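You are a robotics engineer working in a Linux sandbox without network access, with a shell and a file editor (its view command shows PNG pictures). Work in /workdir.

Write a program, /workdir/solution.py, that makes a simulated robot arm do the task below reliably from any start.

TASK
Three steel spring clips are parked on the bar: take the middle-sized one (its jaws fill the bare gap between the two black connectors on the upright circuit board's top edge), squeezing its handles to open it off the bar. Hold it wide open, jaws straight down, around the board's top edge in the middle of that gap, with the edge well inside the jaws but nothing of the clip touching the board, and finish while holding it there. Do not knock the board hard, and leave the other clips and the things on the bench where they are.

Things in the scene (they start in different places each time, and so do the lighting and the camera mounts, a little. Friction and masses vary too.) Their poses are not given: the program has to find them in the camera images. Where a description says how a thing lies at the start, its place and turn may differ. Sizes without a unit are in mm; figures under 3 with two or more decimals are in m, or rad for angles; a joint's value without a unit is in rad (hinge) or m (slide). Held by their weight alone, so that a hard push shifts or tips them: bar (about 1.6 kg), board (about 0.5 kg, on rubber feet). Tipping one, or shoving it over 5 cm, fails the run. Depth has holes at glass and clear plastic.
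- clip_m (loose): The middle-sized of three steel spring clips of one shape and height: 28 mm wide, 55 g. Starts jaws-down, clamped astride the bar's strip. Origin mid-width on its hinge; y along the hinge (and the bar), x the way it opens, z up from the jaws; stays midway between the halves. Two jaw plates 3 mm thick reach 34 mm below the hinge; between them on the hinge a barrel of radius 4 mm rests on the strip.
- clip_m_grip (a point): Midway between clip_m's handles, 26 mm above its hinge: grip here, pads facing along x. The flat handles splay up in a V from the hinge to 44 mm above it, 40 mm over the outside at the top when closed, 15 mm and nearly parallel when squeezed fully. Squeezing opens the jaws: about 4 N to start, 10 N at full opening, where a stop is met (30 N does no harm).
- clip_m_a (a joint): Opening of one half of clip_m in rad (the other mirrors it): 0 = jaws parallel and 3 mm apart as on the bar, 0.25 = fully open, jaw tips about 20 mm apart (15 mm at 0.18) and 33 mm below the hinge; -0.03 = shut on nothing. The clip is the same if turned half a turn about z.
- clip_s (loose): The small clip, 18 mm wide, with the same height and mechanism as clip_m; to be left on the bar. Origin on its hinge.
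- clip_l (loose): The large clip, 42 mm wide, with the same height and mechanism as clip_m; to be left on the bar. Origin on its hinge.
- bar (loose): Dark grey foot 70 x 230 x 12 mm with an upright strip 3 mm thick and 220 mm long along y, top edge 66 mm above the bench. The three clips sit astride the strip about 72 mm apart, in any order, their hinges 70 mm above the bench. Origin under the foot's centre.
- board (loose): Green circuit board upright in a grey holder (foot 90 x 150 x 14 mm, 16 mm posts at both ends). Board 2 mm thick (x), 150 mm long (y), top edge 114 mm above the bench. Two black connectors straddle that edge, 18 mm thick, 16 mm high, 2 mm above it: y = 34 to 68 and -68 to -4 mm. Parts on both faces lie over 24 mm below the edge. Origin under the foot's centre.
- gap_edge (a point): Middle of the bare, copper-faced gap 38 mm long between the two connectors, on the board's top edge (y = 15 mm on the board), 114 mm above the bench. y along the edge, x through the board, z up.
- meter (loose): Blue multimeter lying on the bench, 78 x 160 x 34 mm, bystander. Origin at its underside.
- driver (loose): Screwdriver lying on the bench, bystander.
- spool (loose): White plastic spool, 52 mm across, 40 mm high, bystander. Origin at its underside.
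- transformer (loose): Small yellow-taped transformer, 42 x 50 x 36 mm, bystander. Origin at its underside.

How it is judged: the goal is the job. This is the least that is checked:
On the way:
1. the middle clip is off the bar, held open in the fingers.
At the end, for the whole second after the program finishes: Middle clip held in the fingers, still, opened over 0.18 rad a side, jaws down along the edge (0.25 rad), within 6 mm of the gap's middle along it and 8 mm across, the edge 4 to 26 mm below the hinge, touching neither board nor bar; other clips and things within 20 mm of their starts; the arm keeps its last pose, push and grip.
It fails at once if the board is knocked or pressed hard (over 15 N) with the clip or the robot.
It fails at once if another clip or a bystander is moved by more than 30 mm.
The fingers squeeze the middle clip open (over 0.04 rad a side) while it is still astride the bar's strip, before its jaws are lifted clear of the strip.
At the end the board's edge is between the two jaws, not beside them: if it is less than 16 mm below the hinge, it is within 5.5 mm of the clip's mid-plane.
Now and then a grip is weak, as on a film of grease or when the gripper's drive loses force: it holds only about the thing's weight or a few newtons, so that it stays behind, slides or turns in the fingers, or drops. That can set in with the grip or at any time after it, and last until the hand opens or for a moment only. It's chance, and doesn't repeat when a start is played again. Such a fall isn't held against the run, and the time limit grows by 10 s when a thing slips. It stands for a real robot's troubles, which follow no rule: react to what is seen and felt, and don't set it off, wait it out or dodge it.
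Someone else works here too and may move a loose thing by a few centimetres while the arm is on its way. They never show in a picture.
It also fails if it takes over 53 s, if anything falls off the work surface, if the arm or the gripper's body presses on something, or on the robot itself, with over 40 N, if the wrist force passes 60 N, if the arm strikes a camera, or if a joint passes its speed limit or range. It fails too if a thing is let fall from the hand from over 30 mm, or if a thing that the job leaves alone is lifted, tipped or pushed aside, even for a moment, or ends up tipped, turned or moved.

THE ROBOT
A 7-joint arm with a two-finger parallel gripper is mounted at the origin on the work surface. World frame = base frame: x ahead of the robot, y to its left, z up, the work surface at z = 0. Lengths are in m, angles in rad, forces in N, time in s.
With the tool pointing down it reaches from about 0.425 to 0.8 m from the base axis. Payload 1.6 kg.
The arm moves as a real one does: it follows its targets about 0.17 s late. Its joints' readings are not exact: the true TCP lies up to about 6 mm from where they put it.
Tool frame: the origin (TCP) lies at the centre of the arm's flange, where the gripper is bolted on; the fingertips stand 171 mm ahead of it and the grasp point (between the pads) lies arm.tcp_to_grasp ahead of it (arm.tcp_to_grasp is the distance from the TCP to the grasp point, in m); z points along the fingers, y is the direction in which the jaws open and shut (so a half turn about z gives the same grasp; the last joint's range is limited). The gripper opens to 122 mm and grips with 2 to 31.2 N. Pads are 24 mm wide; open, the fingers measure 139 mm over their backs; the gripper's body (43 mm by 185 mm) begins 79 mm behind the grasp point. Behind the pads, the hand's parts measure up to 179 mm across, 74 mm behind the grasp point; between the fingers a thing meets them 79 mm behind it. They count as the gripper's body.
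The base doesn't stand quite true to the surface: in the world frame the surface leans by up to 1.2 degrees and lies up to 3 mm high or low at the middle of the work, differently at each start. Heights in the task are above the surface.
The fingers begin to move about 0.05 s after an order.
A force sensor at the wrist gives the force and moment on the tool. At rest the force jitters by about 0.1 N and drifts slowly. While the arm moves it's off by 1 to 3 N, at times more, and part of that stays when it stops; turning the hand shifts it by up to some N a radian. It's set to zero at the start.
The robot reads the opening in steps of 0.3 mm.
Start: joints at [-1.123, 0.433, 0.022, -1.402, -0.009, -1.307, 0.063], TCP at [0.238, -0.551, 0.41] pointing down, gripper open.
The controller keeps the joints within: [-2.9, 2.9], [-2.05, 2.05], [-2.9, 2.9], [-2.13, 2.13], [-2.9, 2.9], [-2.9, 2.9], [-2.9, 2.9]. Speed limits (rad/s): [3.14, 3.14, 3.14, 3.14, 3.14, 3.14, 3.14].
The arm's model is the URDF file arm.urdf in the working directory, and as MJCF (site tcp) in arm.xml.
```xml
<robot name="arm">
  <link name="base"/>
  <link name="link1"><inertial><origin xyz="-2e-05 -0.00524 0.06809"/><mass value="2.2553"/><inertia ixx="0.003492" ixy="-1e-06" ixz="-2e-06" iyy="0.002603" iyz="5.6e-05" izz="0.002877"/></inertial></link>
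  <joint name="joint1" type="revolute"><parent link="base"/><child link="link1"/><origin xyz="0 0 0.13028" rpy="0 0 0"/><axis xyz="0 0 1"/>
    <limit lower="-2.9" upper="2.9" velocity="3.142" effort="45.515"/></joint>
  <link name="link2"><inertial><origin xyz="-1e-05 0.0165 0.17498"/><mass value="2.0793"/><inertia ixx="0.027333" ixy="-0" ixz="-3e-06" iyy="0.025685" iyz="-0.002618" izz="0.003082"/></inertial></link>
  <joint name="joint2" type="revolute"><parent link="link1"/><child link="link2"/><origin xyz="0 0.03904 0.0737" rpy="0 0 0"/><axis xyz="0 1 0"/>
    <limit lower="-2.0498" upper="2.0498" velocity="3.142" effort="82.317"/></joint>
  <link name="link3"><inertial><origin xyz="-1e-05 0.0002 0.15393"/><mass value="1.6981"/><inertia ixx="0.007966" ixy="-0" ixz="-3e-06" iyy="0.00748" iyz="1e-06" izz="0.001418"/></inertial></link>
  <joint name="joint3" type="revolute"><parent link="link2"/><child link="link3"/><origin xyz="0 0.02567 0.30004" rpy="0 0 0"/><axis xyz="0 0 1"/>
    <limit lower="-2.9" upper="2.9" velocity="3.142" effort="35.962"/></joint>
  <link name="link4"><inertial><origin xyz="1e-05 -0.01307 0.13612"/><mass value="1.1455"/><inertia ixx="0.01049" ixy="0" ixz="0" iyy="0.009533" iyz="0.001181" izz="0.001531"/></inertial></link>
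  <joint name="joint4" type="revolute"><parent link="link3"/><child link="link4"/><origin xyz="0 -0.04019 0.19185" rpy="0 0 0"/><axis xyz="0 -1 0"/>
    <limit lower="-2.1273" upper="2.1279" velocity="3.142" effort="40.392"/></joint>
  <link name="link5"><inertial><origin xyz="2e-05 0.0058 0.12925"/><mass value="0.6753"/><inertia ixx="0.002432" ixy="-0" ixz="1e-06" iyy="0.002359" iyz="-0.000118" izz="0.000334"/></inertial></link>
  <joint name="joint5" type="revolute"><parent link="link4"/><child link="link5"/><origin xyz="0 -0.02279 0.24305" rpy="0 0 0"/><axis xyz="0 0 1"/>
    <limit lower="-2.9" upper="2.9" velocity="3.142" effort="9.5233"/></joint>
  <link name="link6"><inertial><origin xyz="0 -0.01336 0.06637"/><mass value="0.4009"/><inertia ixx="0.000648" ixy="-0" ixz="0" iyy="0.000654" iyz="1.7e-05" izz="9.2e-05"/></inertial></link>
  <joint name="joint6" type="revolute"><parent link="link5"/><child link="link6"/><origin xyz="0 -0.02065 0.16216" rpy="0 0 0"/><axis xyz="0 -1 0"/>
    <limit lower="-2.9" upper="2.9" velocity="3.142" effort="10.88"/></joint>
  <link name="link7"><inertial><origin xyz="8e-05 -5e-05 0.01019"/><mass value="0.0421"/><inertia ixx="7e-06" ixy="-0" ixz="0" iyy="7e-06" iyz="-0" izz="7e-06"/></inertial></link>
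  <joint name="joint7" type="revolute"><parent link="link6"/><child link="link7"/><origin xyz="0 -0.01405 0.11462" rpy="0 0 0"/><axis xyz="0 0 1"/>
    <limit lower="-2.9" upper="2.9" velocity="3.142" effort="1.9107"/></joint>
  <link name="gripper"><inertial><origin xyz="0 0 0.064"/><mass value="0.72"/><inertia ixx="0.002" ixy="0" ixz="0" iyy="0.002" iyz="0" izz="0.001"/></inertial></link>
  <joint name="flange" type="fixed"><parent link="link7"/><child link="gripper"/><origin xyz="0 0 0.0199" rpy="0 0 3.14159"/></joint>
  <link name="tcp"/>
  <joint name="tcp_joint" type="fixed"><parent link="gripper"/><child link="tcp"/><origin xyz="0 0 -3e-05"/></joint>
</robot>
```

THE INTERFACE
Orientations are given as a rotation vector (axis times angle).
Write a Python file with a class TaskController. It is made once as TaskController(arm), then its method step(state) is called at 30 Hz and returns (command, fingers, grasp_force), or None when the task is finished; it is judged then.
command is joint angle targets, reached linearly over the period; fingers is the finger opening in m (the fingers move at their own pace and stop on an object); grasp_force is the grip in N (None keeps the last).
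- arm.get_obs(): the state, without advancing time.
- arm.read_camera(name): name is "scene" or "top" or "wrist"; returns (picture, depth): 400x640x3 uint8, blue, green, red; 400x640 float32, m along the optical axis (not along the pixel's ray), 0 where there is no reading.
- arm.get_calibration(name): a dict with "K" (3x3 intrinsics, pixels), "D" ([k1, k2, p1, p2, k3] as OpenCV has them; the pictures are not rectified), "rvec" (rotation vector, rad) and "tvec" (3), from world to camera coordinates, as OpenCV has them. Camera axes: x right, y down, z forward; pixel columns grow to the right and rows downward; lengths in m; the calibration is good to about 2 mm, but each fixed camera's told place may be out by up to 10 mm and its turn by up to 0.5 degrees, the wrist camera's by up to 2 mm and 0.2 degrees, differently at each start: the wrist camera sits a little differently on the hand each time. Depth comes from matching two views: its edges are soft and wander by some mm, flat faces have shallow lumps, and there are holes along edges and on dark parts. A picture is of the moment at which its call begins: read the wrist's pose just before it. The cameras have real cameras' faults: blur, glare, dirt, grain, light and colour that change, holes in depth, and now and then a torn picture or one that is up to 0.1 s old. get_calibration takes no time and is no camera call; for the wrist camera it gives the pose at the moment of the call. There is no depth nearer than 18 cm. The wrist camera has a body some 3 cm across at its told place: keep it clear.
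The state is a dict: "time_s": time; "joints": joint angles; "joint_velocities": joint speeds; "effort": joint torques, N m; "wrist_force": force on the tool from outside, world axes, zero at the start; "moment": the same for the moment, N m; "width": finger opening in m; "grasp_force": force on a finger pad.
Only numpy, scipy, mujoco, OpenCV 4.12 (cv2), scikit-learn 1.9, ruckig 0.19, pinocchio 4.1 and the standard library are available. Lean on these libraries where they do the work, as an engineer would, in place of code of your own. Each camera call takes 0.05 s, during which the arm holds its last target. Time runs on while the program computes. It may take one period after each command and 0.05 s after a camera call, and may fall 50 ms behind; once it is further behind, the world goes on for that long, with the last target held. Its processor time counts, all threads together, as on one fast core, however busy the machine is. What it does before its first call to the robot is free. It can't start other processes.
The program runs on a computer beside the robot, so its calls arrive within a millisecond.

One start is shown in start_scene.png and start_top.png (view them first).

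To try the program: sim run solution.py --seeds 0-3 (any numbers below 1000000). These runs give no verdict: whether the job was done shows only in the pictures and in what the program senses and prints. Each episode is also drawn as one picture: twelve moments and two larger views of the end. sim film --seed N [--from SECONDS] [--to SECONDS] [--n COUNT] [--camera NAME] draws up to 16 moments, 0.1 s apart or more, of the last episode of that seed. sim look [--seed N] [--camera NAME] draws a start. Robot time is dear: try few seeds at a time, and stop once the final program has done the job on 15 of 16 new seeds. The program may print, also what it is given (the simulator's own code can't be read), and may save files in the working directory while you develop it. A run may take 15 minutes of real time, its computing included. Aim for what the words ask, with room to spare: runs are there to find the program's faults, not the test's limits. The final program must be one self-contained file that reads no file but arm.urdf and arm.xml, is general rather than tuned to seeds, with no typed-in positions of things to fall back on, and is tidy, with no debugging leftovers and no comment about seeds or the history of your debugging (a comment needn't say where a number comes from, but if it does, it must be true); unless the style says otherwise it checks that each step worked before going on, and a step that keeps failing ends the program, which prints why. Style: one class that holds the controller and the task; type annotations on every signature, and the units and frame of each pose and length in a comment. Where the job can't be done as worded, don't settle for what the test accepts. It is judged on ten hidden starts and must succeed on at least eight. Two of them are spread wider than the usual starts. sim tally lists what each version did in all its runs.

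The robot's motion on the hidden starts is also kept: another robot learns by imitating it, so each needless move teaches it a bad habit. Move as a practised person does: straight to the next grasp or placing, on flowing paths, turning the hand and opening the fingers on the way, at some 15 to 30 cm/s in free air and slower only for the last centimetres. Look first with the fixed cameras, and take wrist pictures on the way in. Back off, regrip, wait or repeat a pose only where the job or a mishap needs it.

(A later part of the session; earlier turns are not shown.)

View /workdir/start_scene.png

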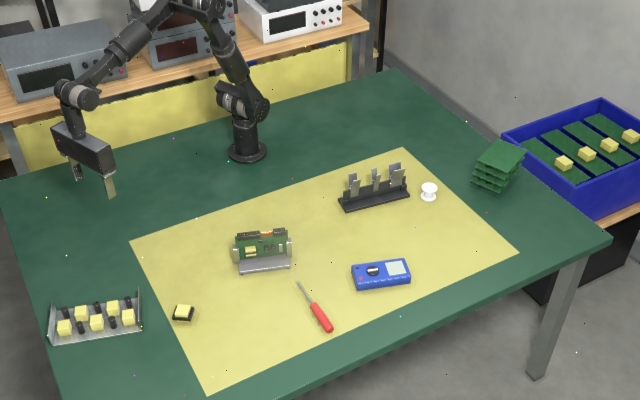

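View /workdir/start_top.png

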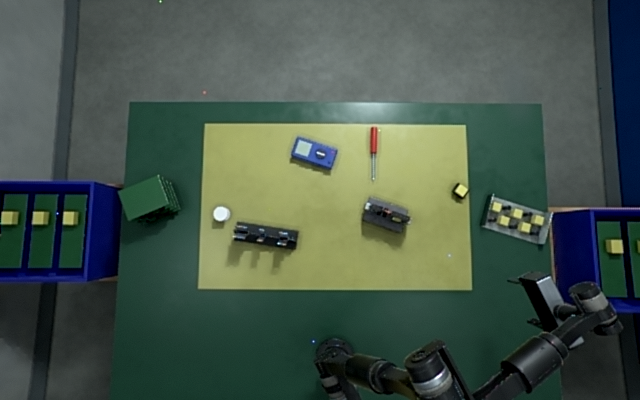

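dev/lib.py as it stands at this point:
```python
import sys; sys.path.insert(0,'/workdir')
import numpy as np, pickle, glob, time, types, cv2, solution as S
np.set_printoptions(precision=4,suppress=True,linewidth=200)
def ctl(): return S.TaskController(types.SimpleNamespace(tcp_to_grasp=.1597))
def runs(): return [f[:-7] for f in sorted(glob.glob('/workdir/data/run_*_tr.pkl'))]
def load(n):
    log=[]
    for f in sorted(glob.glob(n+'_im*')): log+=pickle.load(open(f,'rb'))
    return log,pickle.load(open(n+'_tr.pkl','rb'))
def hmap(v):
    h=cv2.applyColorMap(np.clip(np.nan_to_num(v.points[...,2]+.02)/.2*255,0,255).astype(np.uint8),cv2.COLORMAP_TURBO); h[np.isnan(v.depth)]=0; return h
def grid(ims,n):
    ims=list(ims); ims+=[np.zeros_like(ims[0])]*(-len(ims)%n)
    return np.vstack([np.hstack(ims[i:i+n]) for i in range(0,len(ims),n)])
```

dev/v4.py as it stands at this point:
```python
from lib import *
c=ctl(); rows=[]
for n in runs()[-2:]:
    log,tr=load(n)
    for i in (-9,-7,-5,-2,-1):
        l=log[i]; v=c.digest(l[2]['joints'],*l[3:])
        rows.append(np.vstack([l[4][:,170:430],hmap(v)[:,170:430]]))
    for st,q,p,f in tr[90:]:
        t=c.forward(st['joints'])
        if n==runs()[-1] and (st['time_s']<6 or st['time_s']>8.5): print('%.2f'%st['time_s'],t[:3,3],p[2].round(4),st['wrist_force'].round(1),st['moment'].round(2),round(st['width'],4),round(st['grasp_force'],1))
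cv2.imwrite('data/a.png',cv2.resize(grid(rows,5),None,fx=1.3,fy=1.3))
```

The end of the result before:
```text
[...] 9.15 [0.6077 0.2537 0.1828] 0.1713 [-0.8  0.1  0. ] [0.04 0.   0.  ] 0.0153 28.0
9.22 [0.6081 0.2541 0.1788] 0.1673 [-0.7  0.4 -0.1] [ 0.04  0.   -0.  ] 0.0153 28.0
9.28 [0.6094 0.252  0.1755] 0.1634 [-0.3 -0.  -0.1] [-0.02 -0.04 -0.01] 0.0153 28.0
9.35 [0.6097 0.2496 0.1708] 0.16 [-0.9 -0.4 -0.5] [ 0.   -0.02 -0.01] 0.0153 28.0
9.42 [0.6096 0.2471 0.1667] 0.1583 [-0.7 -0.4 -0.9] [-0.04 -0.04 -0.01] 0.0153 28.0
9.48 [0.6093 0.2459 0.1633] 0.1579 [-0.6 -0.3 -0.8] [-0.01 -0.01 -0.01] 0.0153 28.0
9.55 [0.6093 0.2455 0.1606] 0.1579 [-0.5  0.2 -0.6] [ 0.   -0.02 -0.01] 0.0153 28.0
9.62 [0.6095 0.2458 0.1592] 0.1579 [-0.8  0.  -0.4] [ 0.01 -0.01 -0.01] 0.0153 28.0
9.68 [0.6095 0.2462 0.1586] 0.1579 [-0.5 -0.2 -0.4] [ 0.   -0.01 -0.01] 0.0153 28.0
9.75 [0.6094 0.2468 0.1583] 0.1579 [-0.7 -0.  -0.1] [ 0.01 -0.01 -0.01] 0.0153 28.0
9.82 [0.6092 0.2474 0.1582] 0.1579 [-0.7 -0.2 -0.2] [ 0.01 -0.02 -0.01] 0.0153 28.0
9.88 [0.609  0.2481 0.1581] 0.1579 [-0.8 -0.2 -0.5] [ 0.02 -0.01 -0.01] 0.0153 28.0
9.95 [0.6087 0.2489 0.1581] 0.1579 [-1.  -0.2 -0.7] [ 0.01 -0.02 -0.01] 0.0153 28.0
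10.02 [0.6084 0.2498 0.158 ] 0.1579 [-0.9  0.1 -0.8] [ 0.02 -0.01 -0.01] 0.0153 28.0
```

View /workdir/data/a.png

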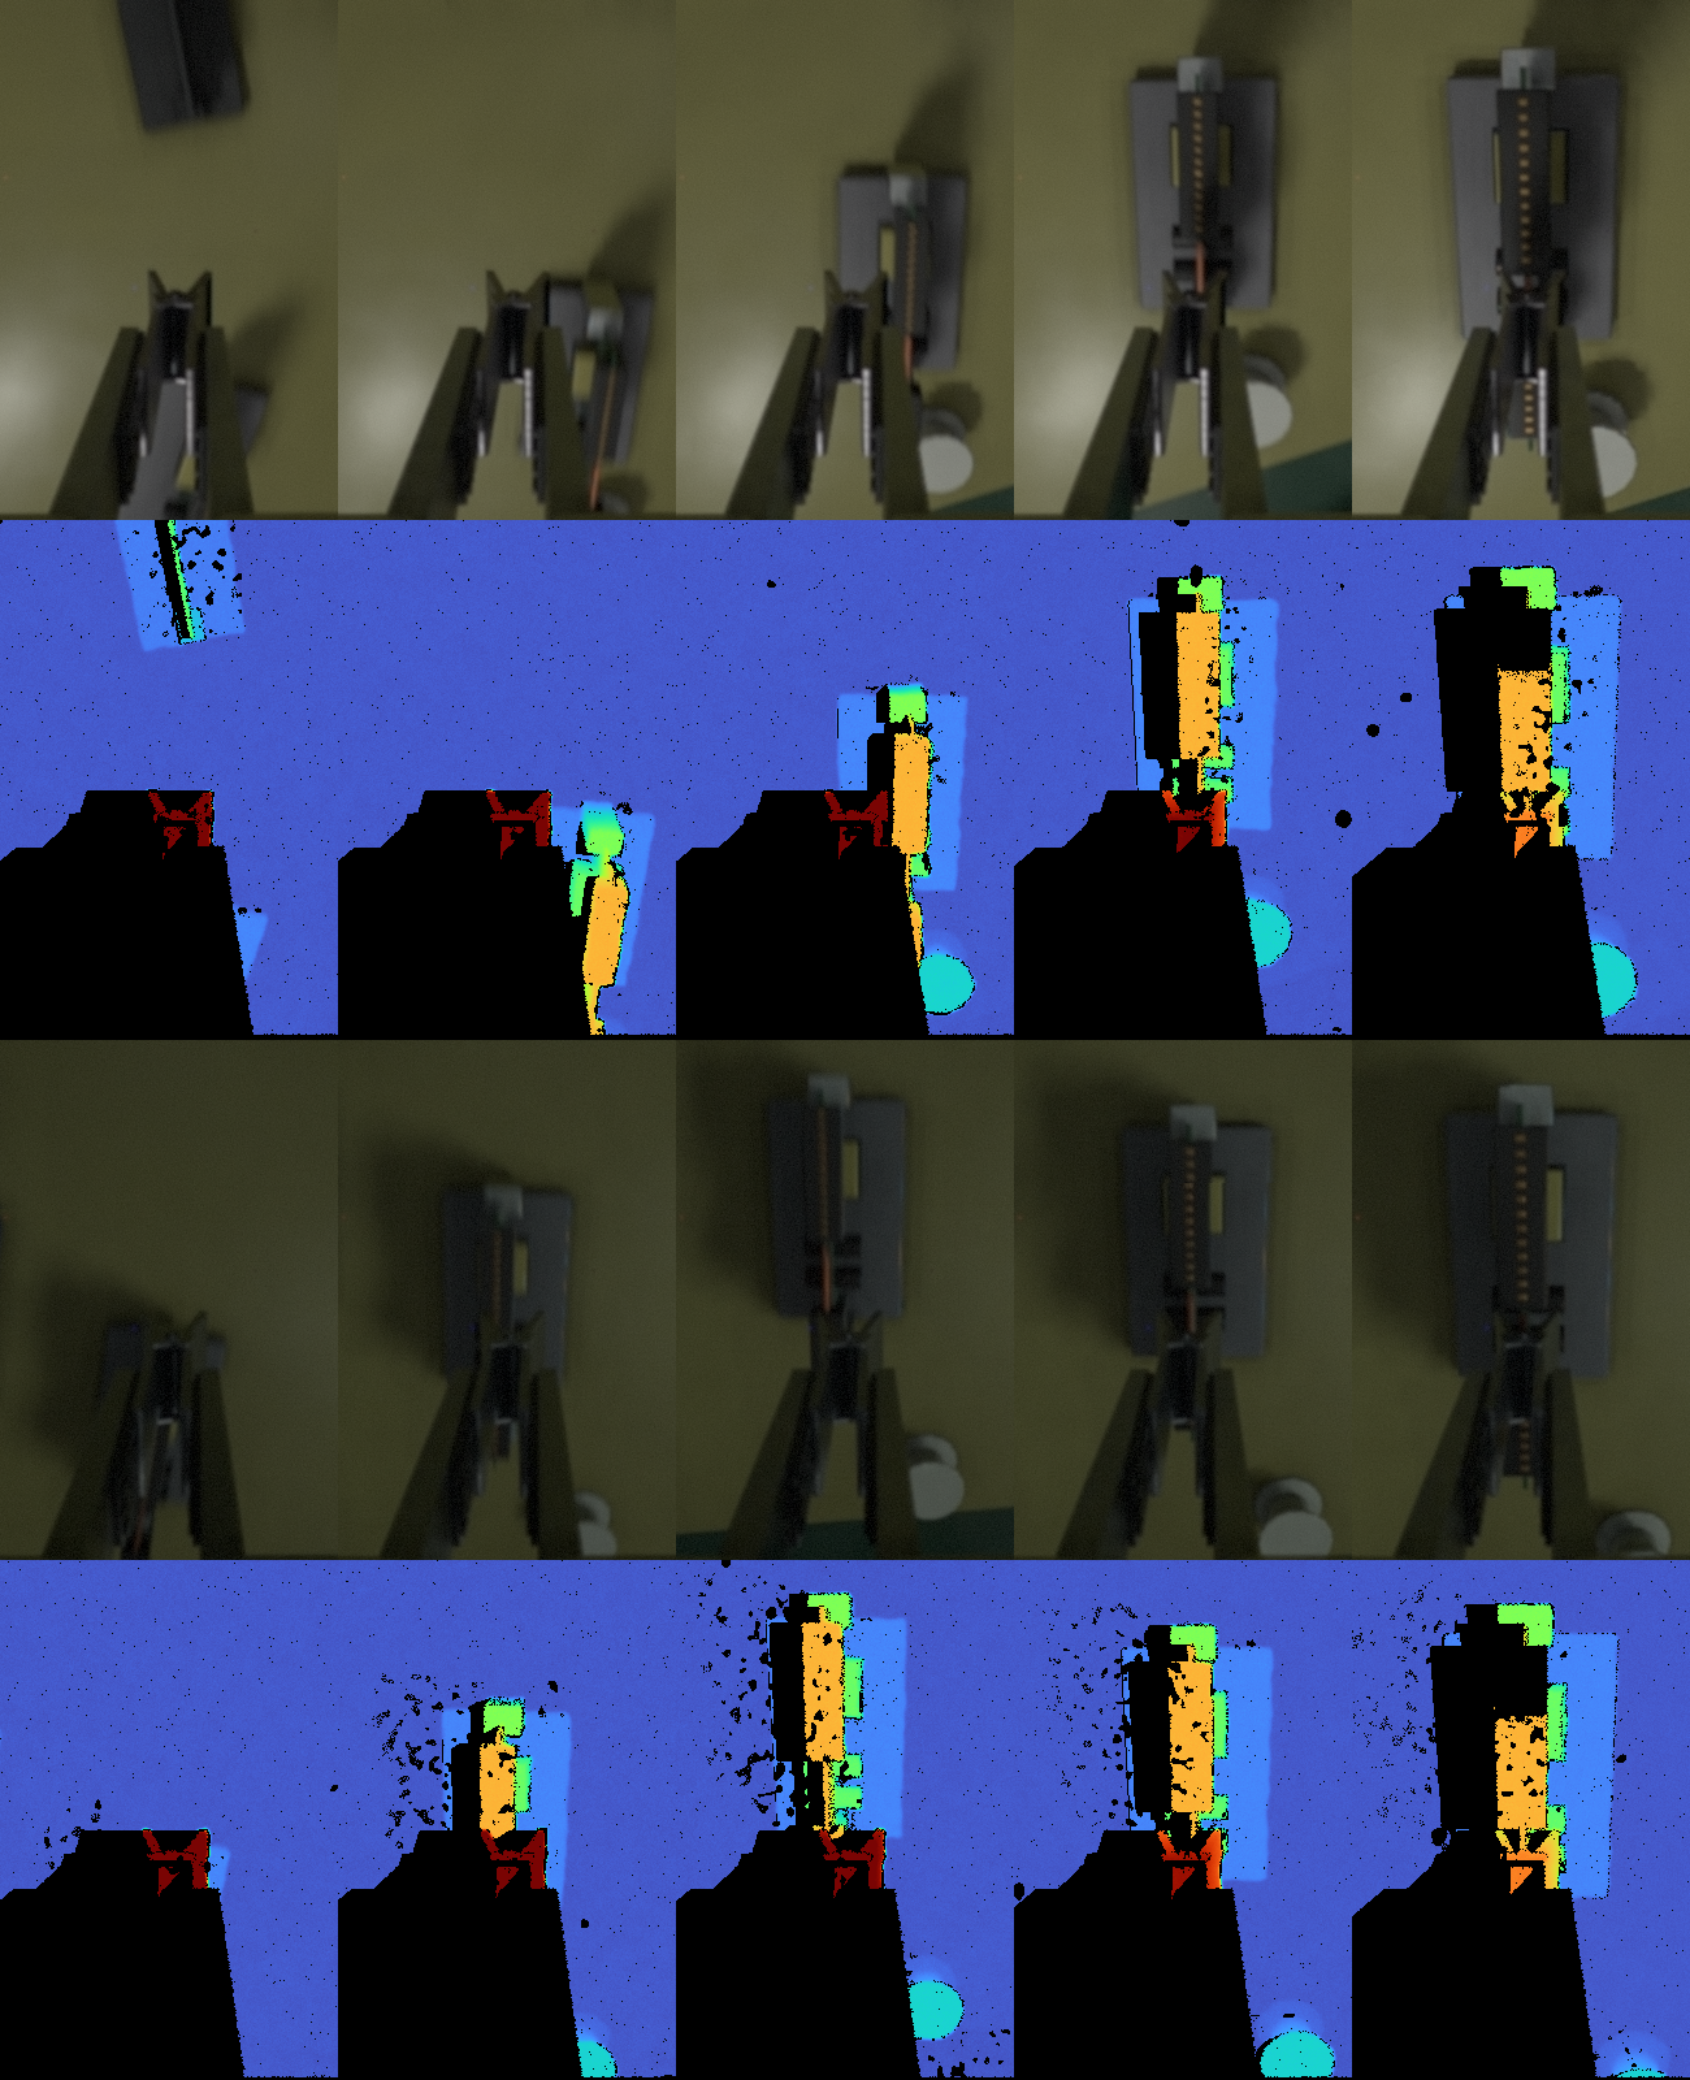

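```bash
cd /workdir; python3 -c "import matplotlib" ; cat >> dev/lib.py <<'E'
def plot(series,W=1800,H=230):
    out=[]
    for title,ss in series:
        im=np.full((H,W,3),255,np.uint8); t0=min(s[0].min() for s in ss); t1=max(s[0].max() for s in ss); lo=min(s[1].min() for s in ss); hi=max(s[1].max() for s in ss)+1e-9
        for k in range(int(np.ceil(t0)),int(t1)+1):
            x=int((k-t0)/(t1-t0)*(W-1)); cv2.line(im,(x,0),(x,H),(220,220,220)); cv2.putText(im,str(k),(x+2,H-4),0,.4,(0,0,0))
        y=int(H-10+lo/(hi-lo)*(H-20)); cv2.line(im,(0,y),(W,y),(200,200,200))
        for (t,v),col in zip(ss,[(255,0,0),(0,0,255),(0,150,0),(0,160,255),(200,0,200),(0,0,0),(150,150,0)]):
            cv2.polylines(im,[np.c_[(t-t0)/(t1-t0)*(W-1),H-10-(v-lo)/(hi-lo)*(H-20)].astype(np.int32)],False,col,1,cv2.LINE_AA)
        cv2.putText(im,'%s [%.4f, %.4f]'%(title,lo,hi),(5,14),0,.5,(0,0,0)); im[-1]=0; out.append(im)
    return np.vstack(out)
E
cat > dev/v5.py <<'E'
from lib import *
c=ctl(); n=runs()[int(sys.argv[1])] if len(sys.argv[1])<4 else '/workdir/data/run_'+sys.argv[1]
tr=pickle.load(open(n+'_tr.pkl','rb'))
T=np.array([t[0]['time_s'] for t in tr]); Q=np.array([t[0]['joints'] for t in tr]); C=np.array([t[1] for t in tr]); V=np.array([t[0]['joint_velocities'] for t in tr])
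tt=np.arange(T[0],T[-1],.002); Tk=np.c_[T[1:]-1/30,T[1:]].ravel(); Ck=np.stack([np.vstack([Q[:1],C[:-2]]),C[:-1]],1).reshape(-1,7)
Cd=np.array([np.interp(T-.17,Tk,Ck[:,j]) for j in range(7)]).T
P=np.array([c.forward(q)[:3,3] for q in Q]); Pd=np.array([c.forward(q)[:3,3] for q in Cd])
F=np.array([t[0]['wrist_force'] for t in tr])
s=[('v%d'%(j+1),[(T,V[:,j]),(T,np.gradient(Cd[:,j],T))]) for j in (0,1,3)]
s+=[('qerr',[(T,(Q-Cd)[:,j]) for j in range(7)]),('perr',[(T,(P-Pd)[:,j]) for j in range(3)]),('speed, z',[(T,np.linalg.norm(np.gradient(P,T,axis=0),axis=1)),(T,P[:,2])]),('F',[(T,F[:,j]) for j in range(3)])]
cv2.imwrite('data/a.png',plot(s))
E
python3 dev/v5.py -1
```

View /workdir/data/a.png

```text
Traceback (most recent call last):
  File "<string>", line 1, in <module>
    import matplotlib
ModuleNotFoundError: No module named 'matplotlib'
```

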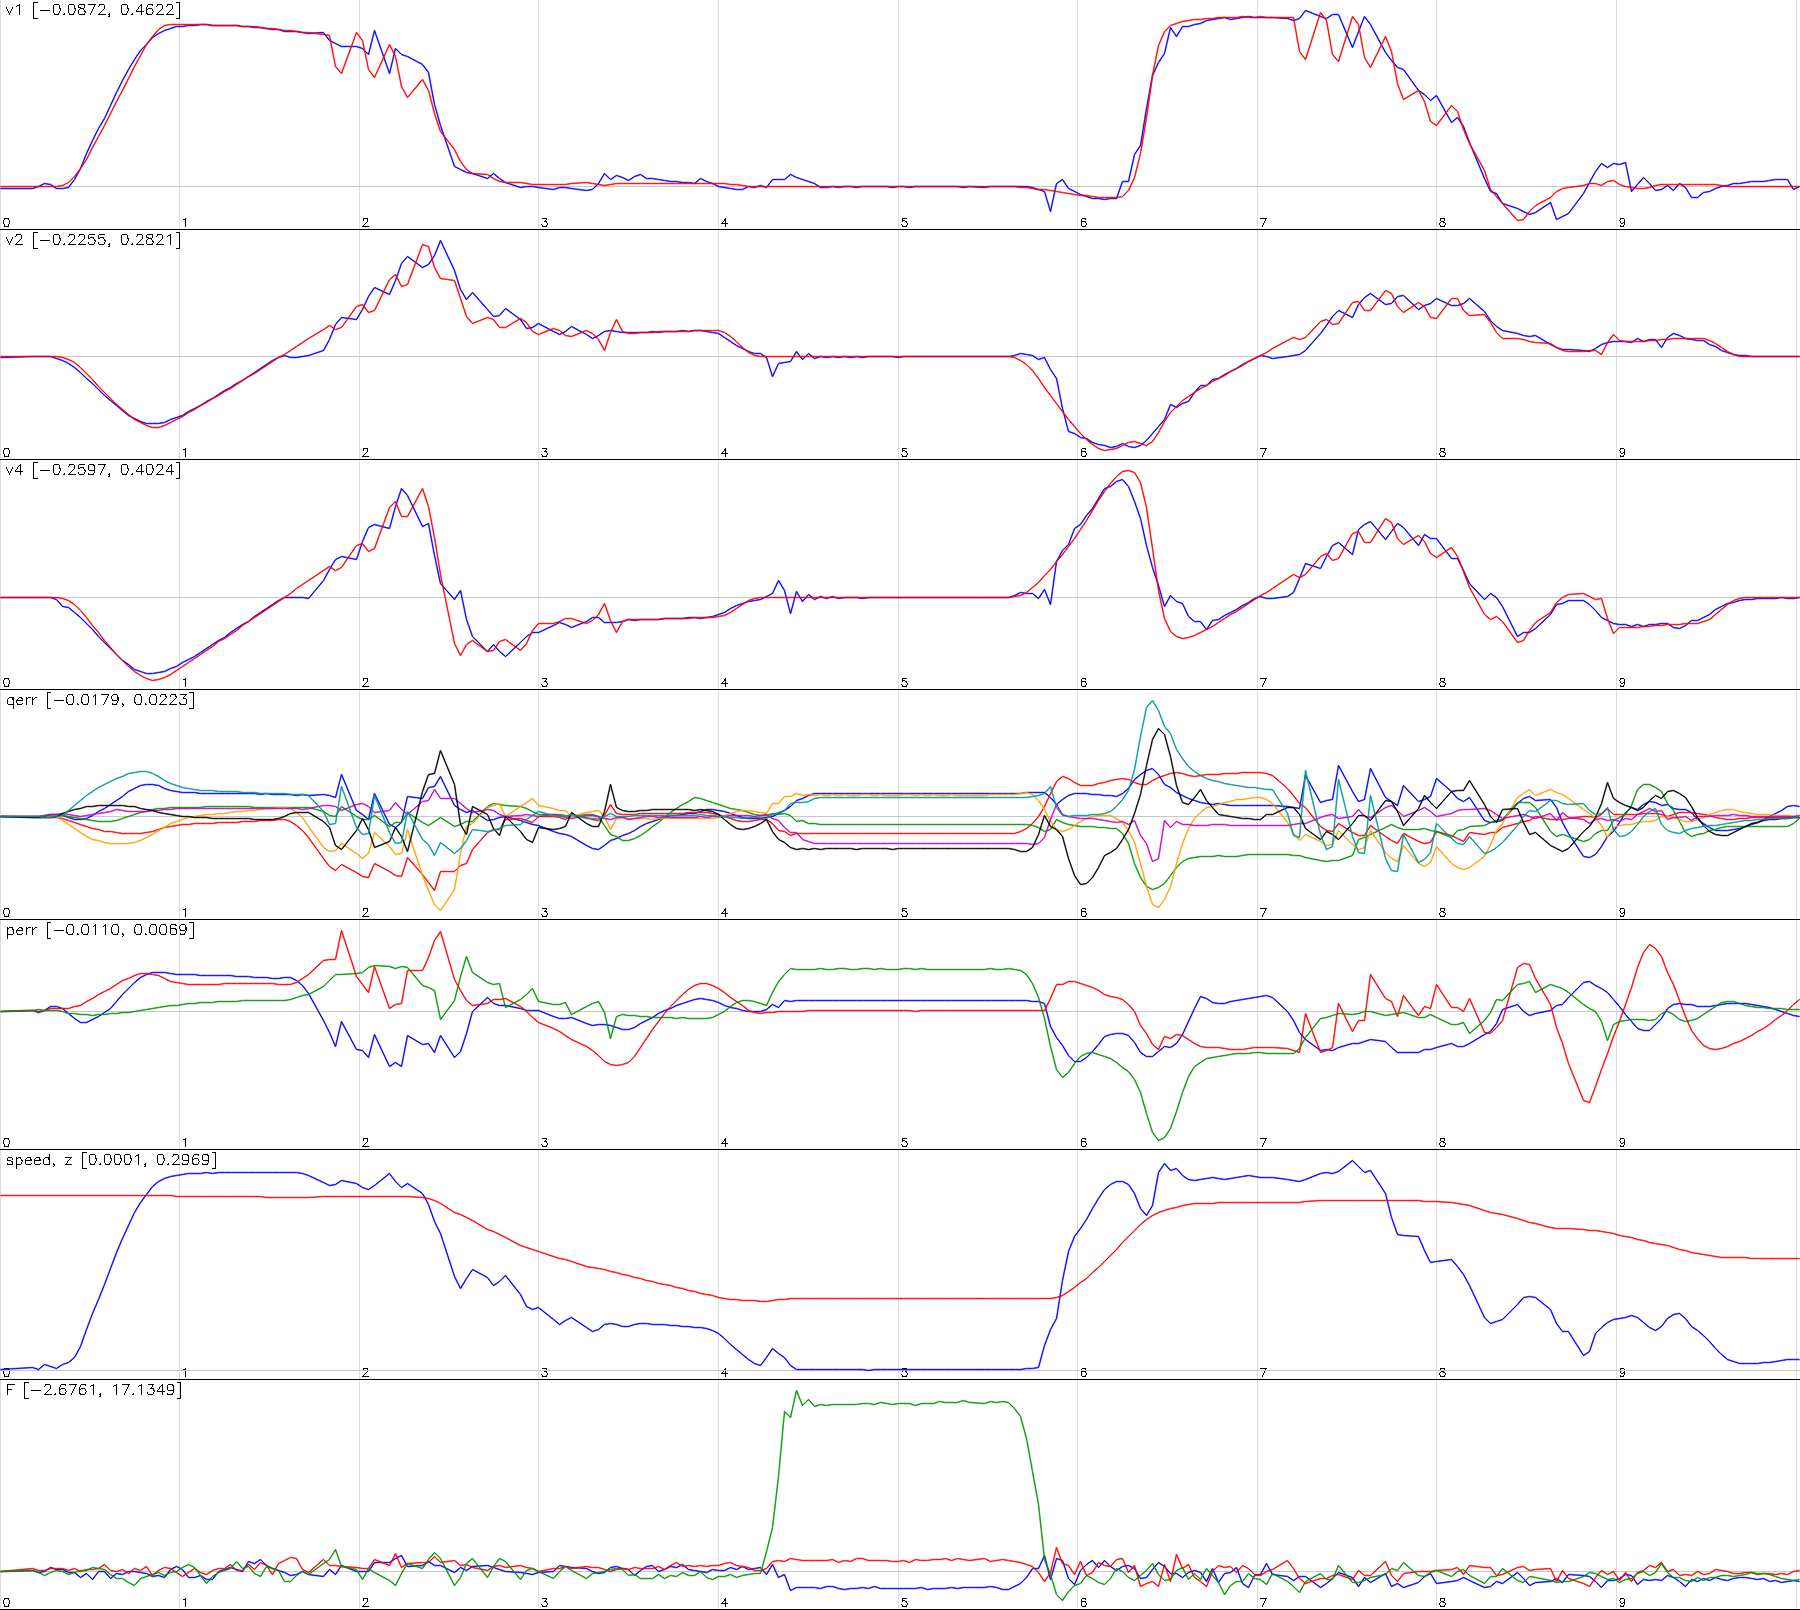

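```bash
cd /workdir; cat > dev/v6.py <<'E'
from lib import *
c=ctl(); out=[]
def one(tr,t0,t1,W=900):
    T=np.array([t[0]['time_s'] for t in tr]); Q=np.array([t[0]['joints'] for t in tr]); C=np.array([t[1] for t in tr]); E=np.array([t[0]['effort'] for t in tr])
    k=(T>t0)&(T<t1)
    s=[('q%d'%(j+1),[(T[k],Q[k,j]),(T[k]+.17+.033,C[k,j])]) for j in (0,2,4,1,5)]+[('e1 e3',[(T[k],E[k,0]),(T[k],E[k,2])])]
    return plot(s,W)
a=pickle.load(open(runs()[-1]+'_tr.pkl','rb')); b=pickle.load(open(runs()[-2]+'_tr.pkl','rb')); p=pickle.load(open(sorted(glob.glob('data/probe*'))[0],'rb'))[1]
cv2.imwrite('data/a.png',np.hstack([one(a,8.15,12,640),one(b,7.6,12,640),one(p,2.4,7,640)]))
E
python3 dev/v6.py
```

View /workdir/data/a.png

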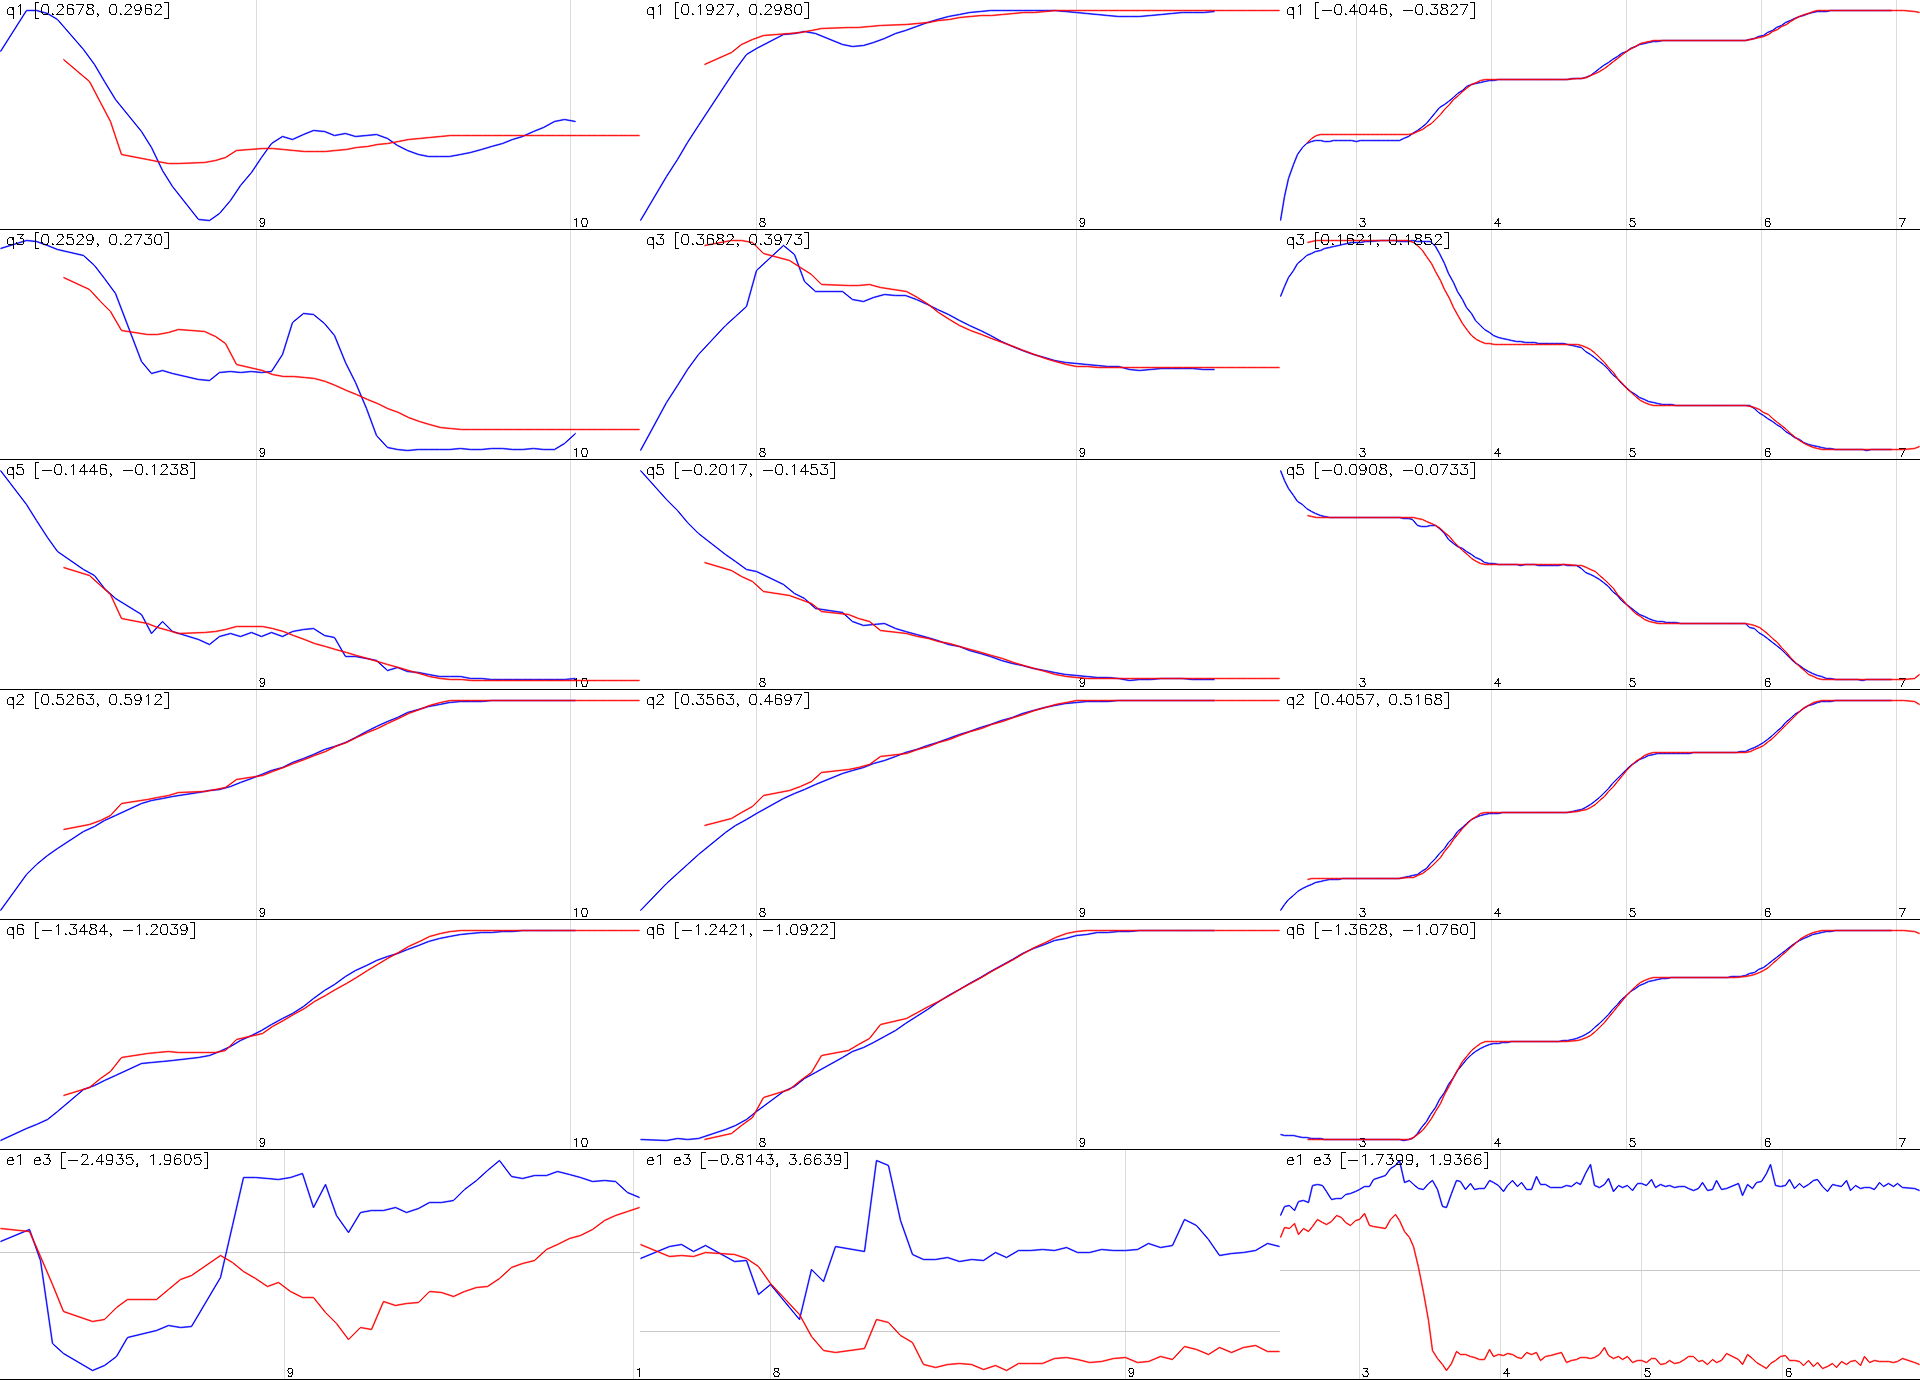

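```bash
cd /workdir; cat > dev/v7.py <<'E'
from lib import *
c=ctl(); rows=[]
def pic(v):
    M=np.linalg.inv(v.tool)@v.bench; P=cv2.transform(v.points,M[:3]).reshape(-1,3); P=P[(abs(P[:,0])<.04)&(abs(P[:,1])<.025)&(P[:,2]<.085)&(P[:,2]>-.02)]
    im=np.zeros((420,640,3),np.uint8)
    for z in (0,.026,.059): cv2.line(im,(0,int(60+z*4000)),(640,int(60+z*4000)),(0,90,0))
    for x in (-.014,0,.014): cv2.line(im,(int(160+x*4000),0),(int(160+x*4000),420),(0,90,0))
    for x in (-.01,0,.01): cv2.line(im,(int(480+x*4000),0),(int(480+x*4000),420),(0,90,0))
    for p in P:
        col=(255,255,255) if p[0]>.011 else (80,80,255)
        im[int(60+p[2]*4000)%420,int(160+p[0]*4000)]=col; im[int(60+p[2]*4000)%420,int(480+p[1]*4000)]=col
    return im
if __name__=='__main__':
  for n in runs()[-2:]:
    log,tr=load(n)
    for i in (-10,-9,-8,-6,-3,-1):
        l=log[i]; rows.append(pic(c.digest(l[2]['joints'],*l[3:])))
  cv2.imwrite('data/a.png',grid(rows,3))
E
python3 dev/v7.py
```

View /workdir/data/a.png

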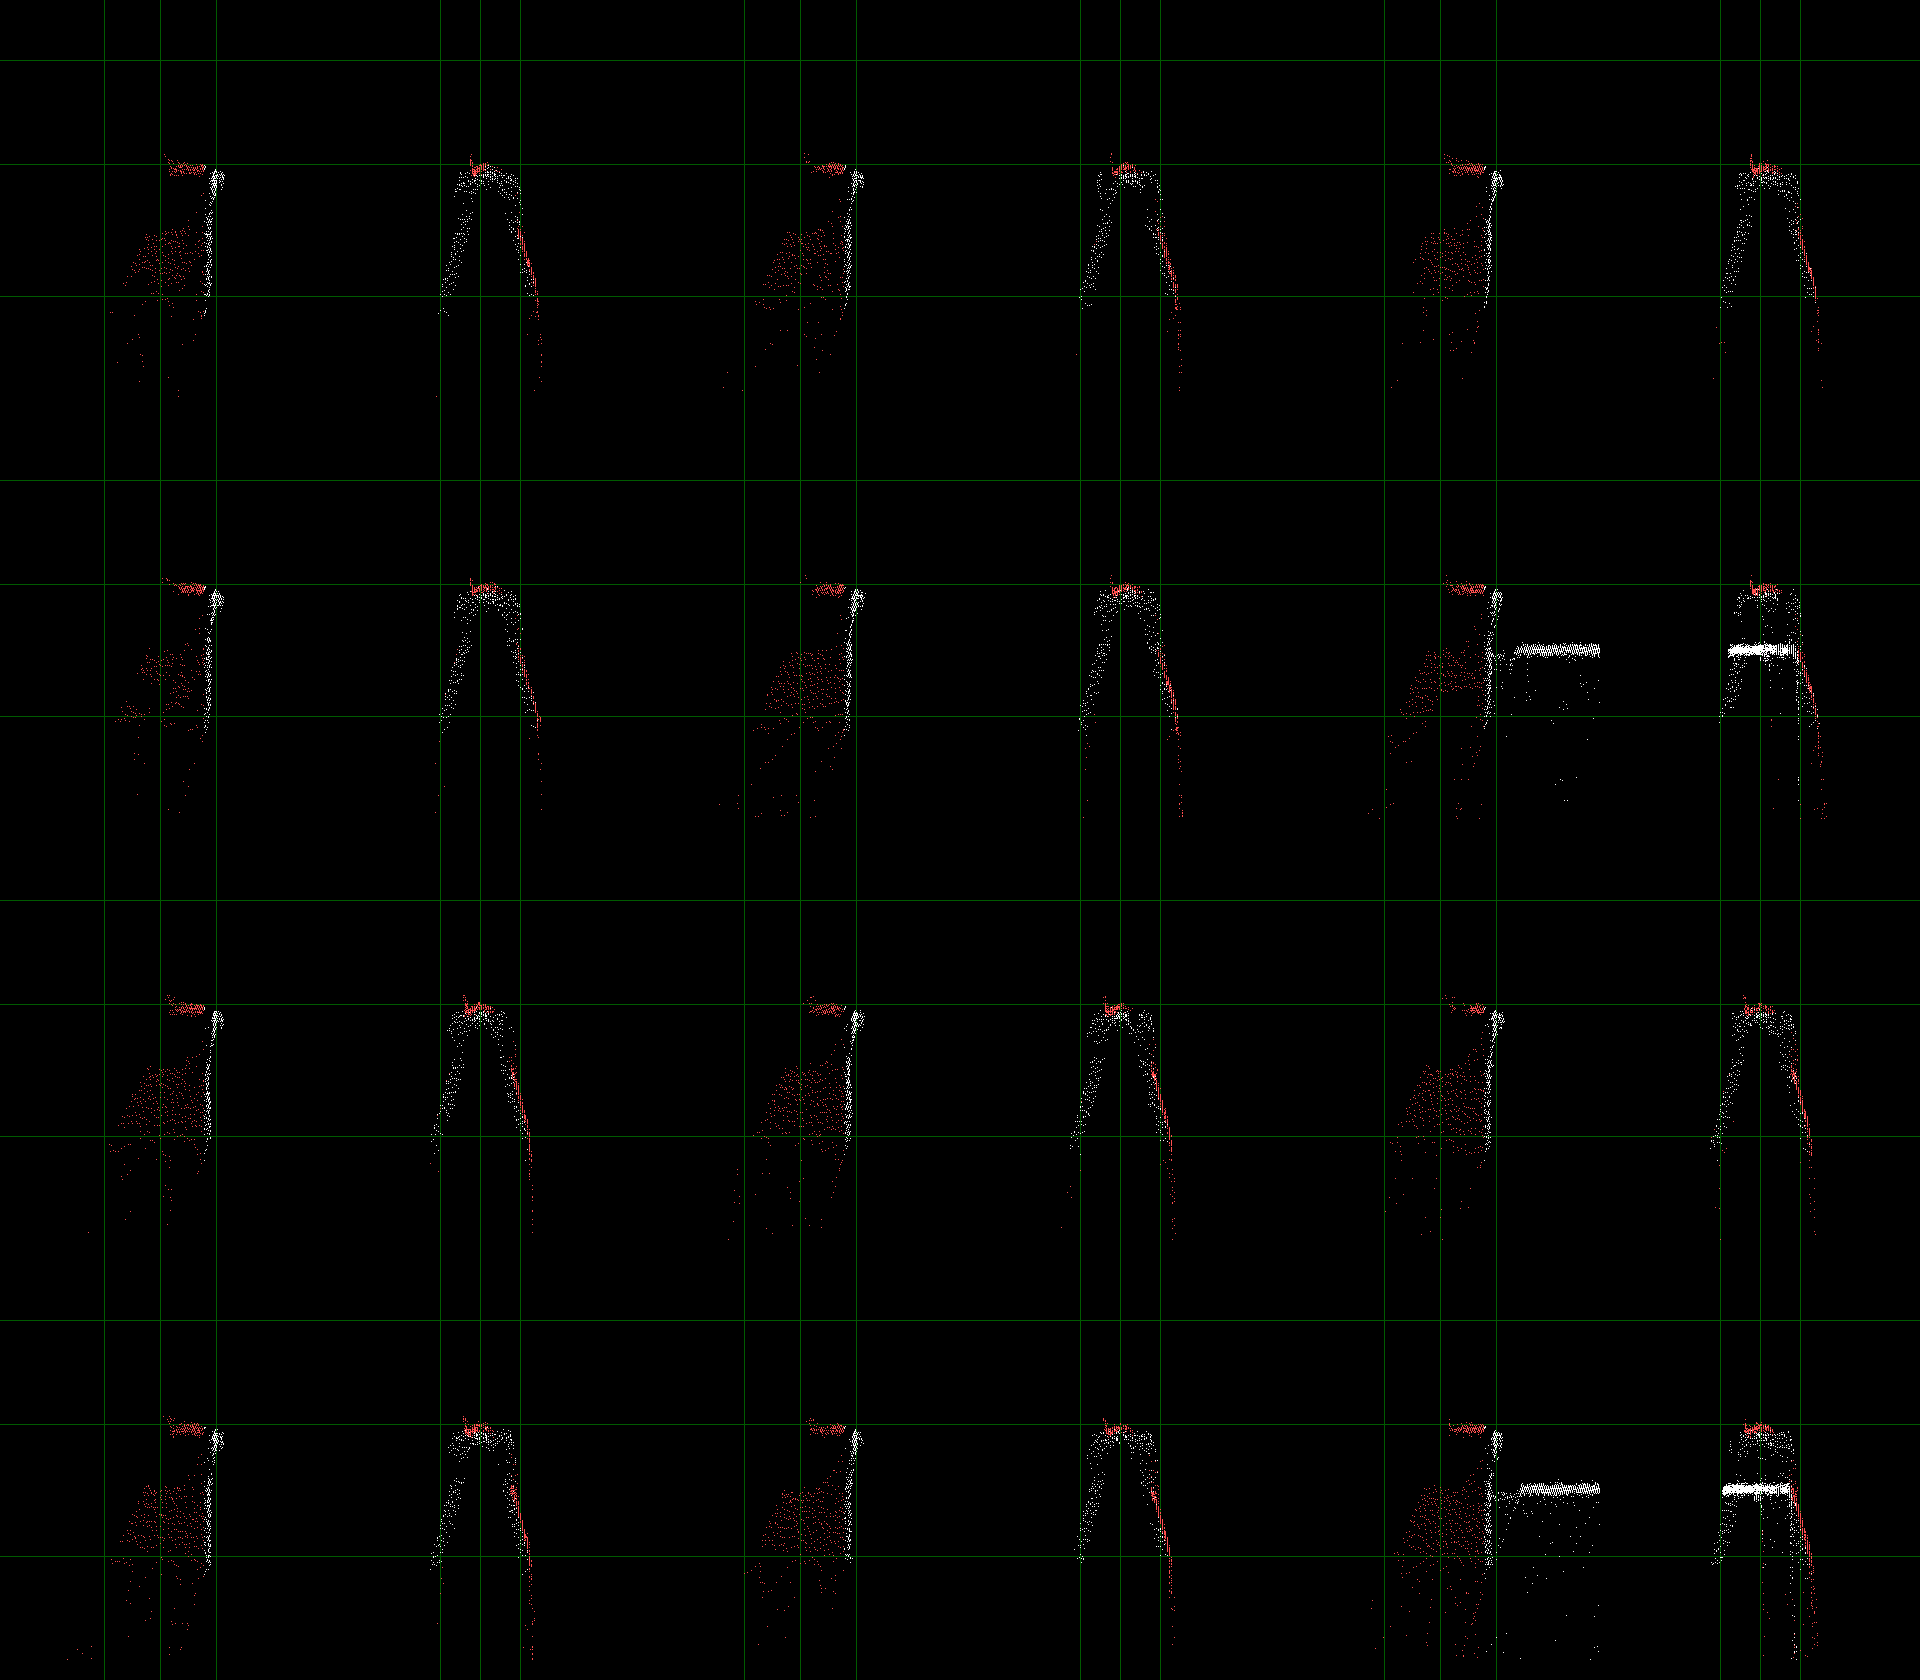

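```bash
cd /workdir; cat > dev/v8.py <<'E'
from lib import *
c=ctl()
log,tr=load(runs()[-2]); c.survey2(*[c.digest(l[2]['joints'],*l[3:]) for l in log[:2]]); rows=[]
for l in log[3:11]:
    v=c.digest(l[2]['joints'],*l[3:]); print(c.find_clip(v,c.clip)); rows.append(hmap(v)[:,100:540])
cv2.imwrite('data/a.png',grid(rows,4))
E
python3 dev/v8.py
```

View /workdir/data/a.png

```text
1776 [ 0.5249 -0.1299  1.66  ]
1617 [0.5411 0.2508 1.2   ]
[16 72 46]
[ 55 190 101]
[(0.0010346926269531249, array([0.5472, 0.2667, 1.2   ])), (0.0004581471252441406, array([0.5385, 0.2443, 4.3416]))]
   clips [[-0.145, 0.0178, 1.0], [-0.0758, 0.0338, 0.0], [-0.0017, 0.0267, 1.0]] 0.0009 [0.268  0.0059]
[ 0.5142 -0.0602  1.6527]
   clips [[-0.1448, 0.0173, 1.0], [-0.0717, 0.041, 1.0], [-0.0014, 0.0261, 1.0]] 0.0008 [0.278  0.0057]
[ 0.5144 -0.0599  1.652 ]
   clips [[-0.1433, 0.018, 1.0], [-0.0712, 0.0418, 1.0], [-0.0013, 0.0278, 0.0]] 0.0002 [0.2757 0.005 ]
None
   clips [[-0.1392, 0.0093, 0.0], [-0.0703, 0.0411, 1.0], [-0.0008, 0.0277, 0.0]] 0.0002 [0.277 0.005]
None
   clips [[-0.0701, 0.0416, 1.0], [-0.0004, 0.0275, 0.0]] 0.0002 [0.2737 0.0051]
None
   clips [[-0.07, 0.042, 1.0], [-0.0004, 0.0277, 1.0]] 0.0002 [0.2748 0.0051]
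[ 0.5149 -0.0588  1.6509]
   clips [[-0.0701, 0.0417, 1.0], [-0.0005, 0.028, 0.0]] 0.0002 [0.2766 0.005 ]
None
   clips [[-0.0696, 0.0413, 1.0], [-0.0004, 0.0281, 1.0]] 0.0001 [0.2799 0.0048]
[ 0.515  -0.0588  1.6482]
```

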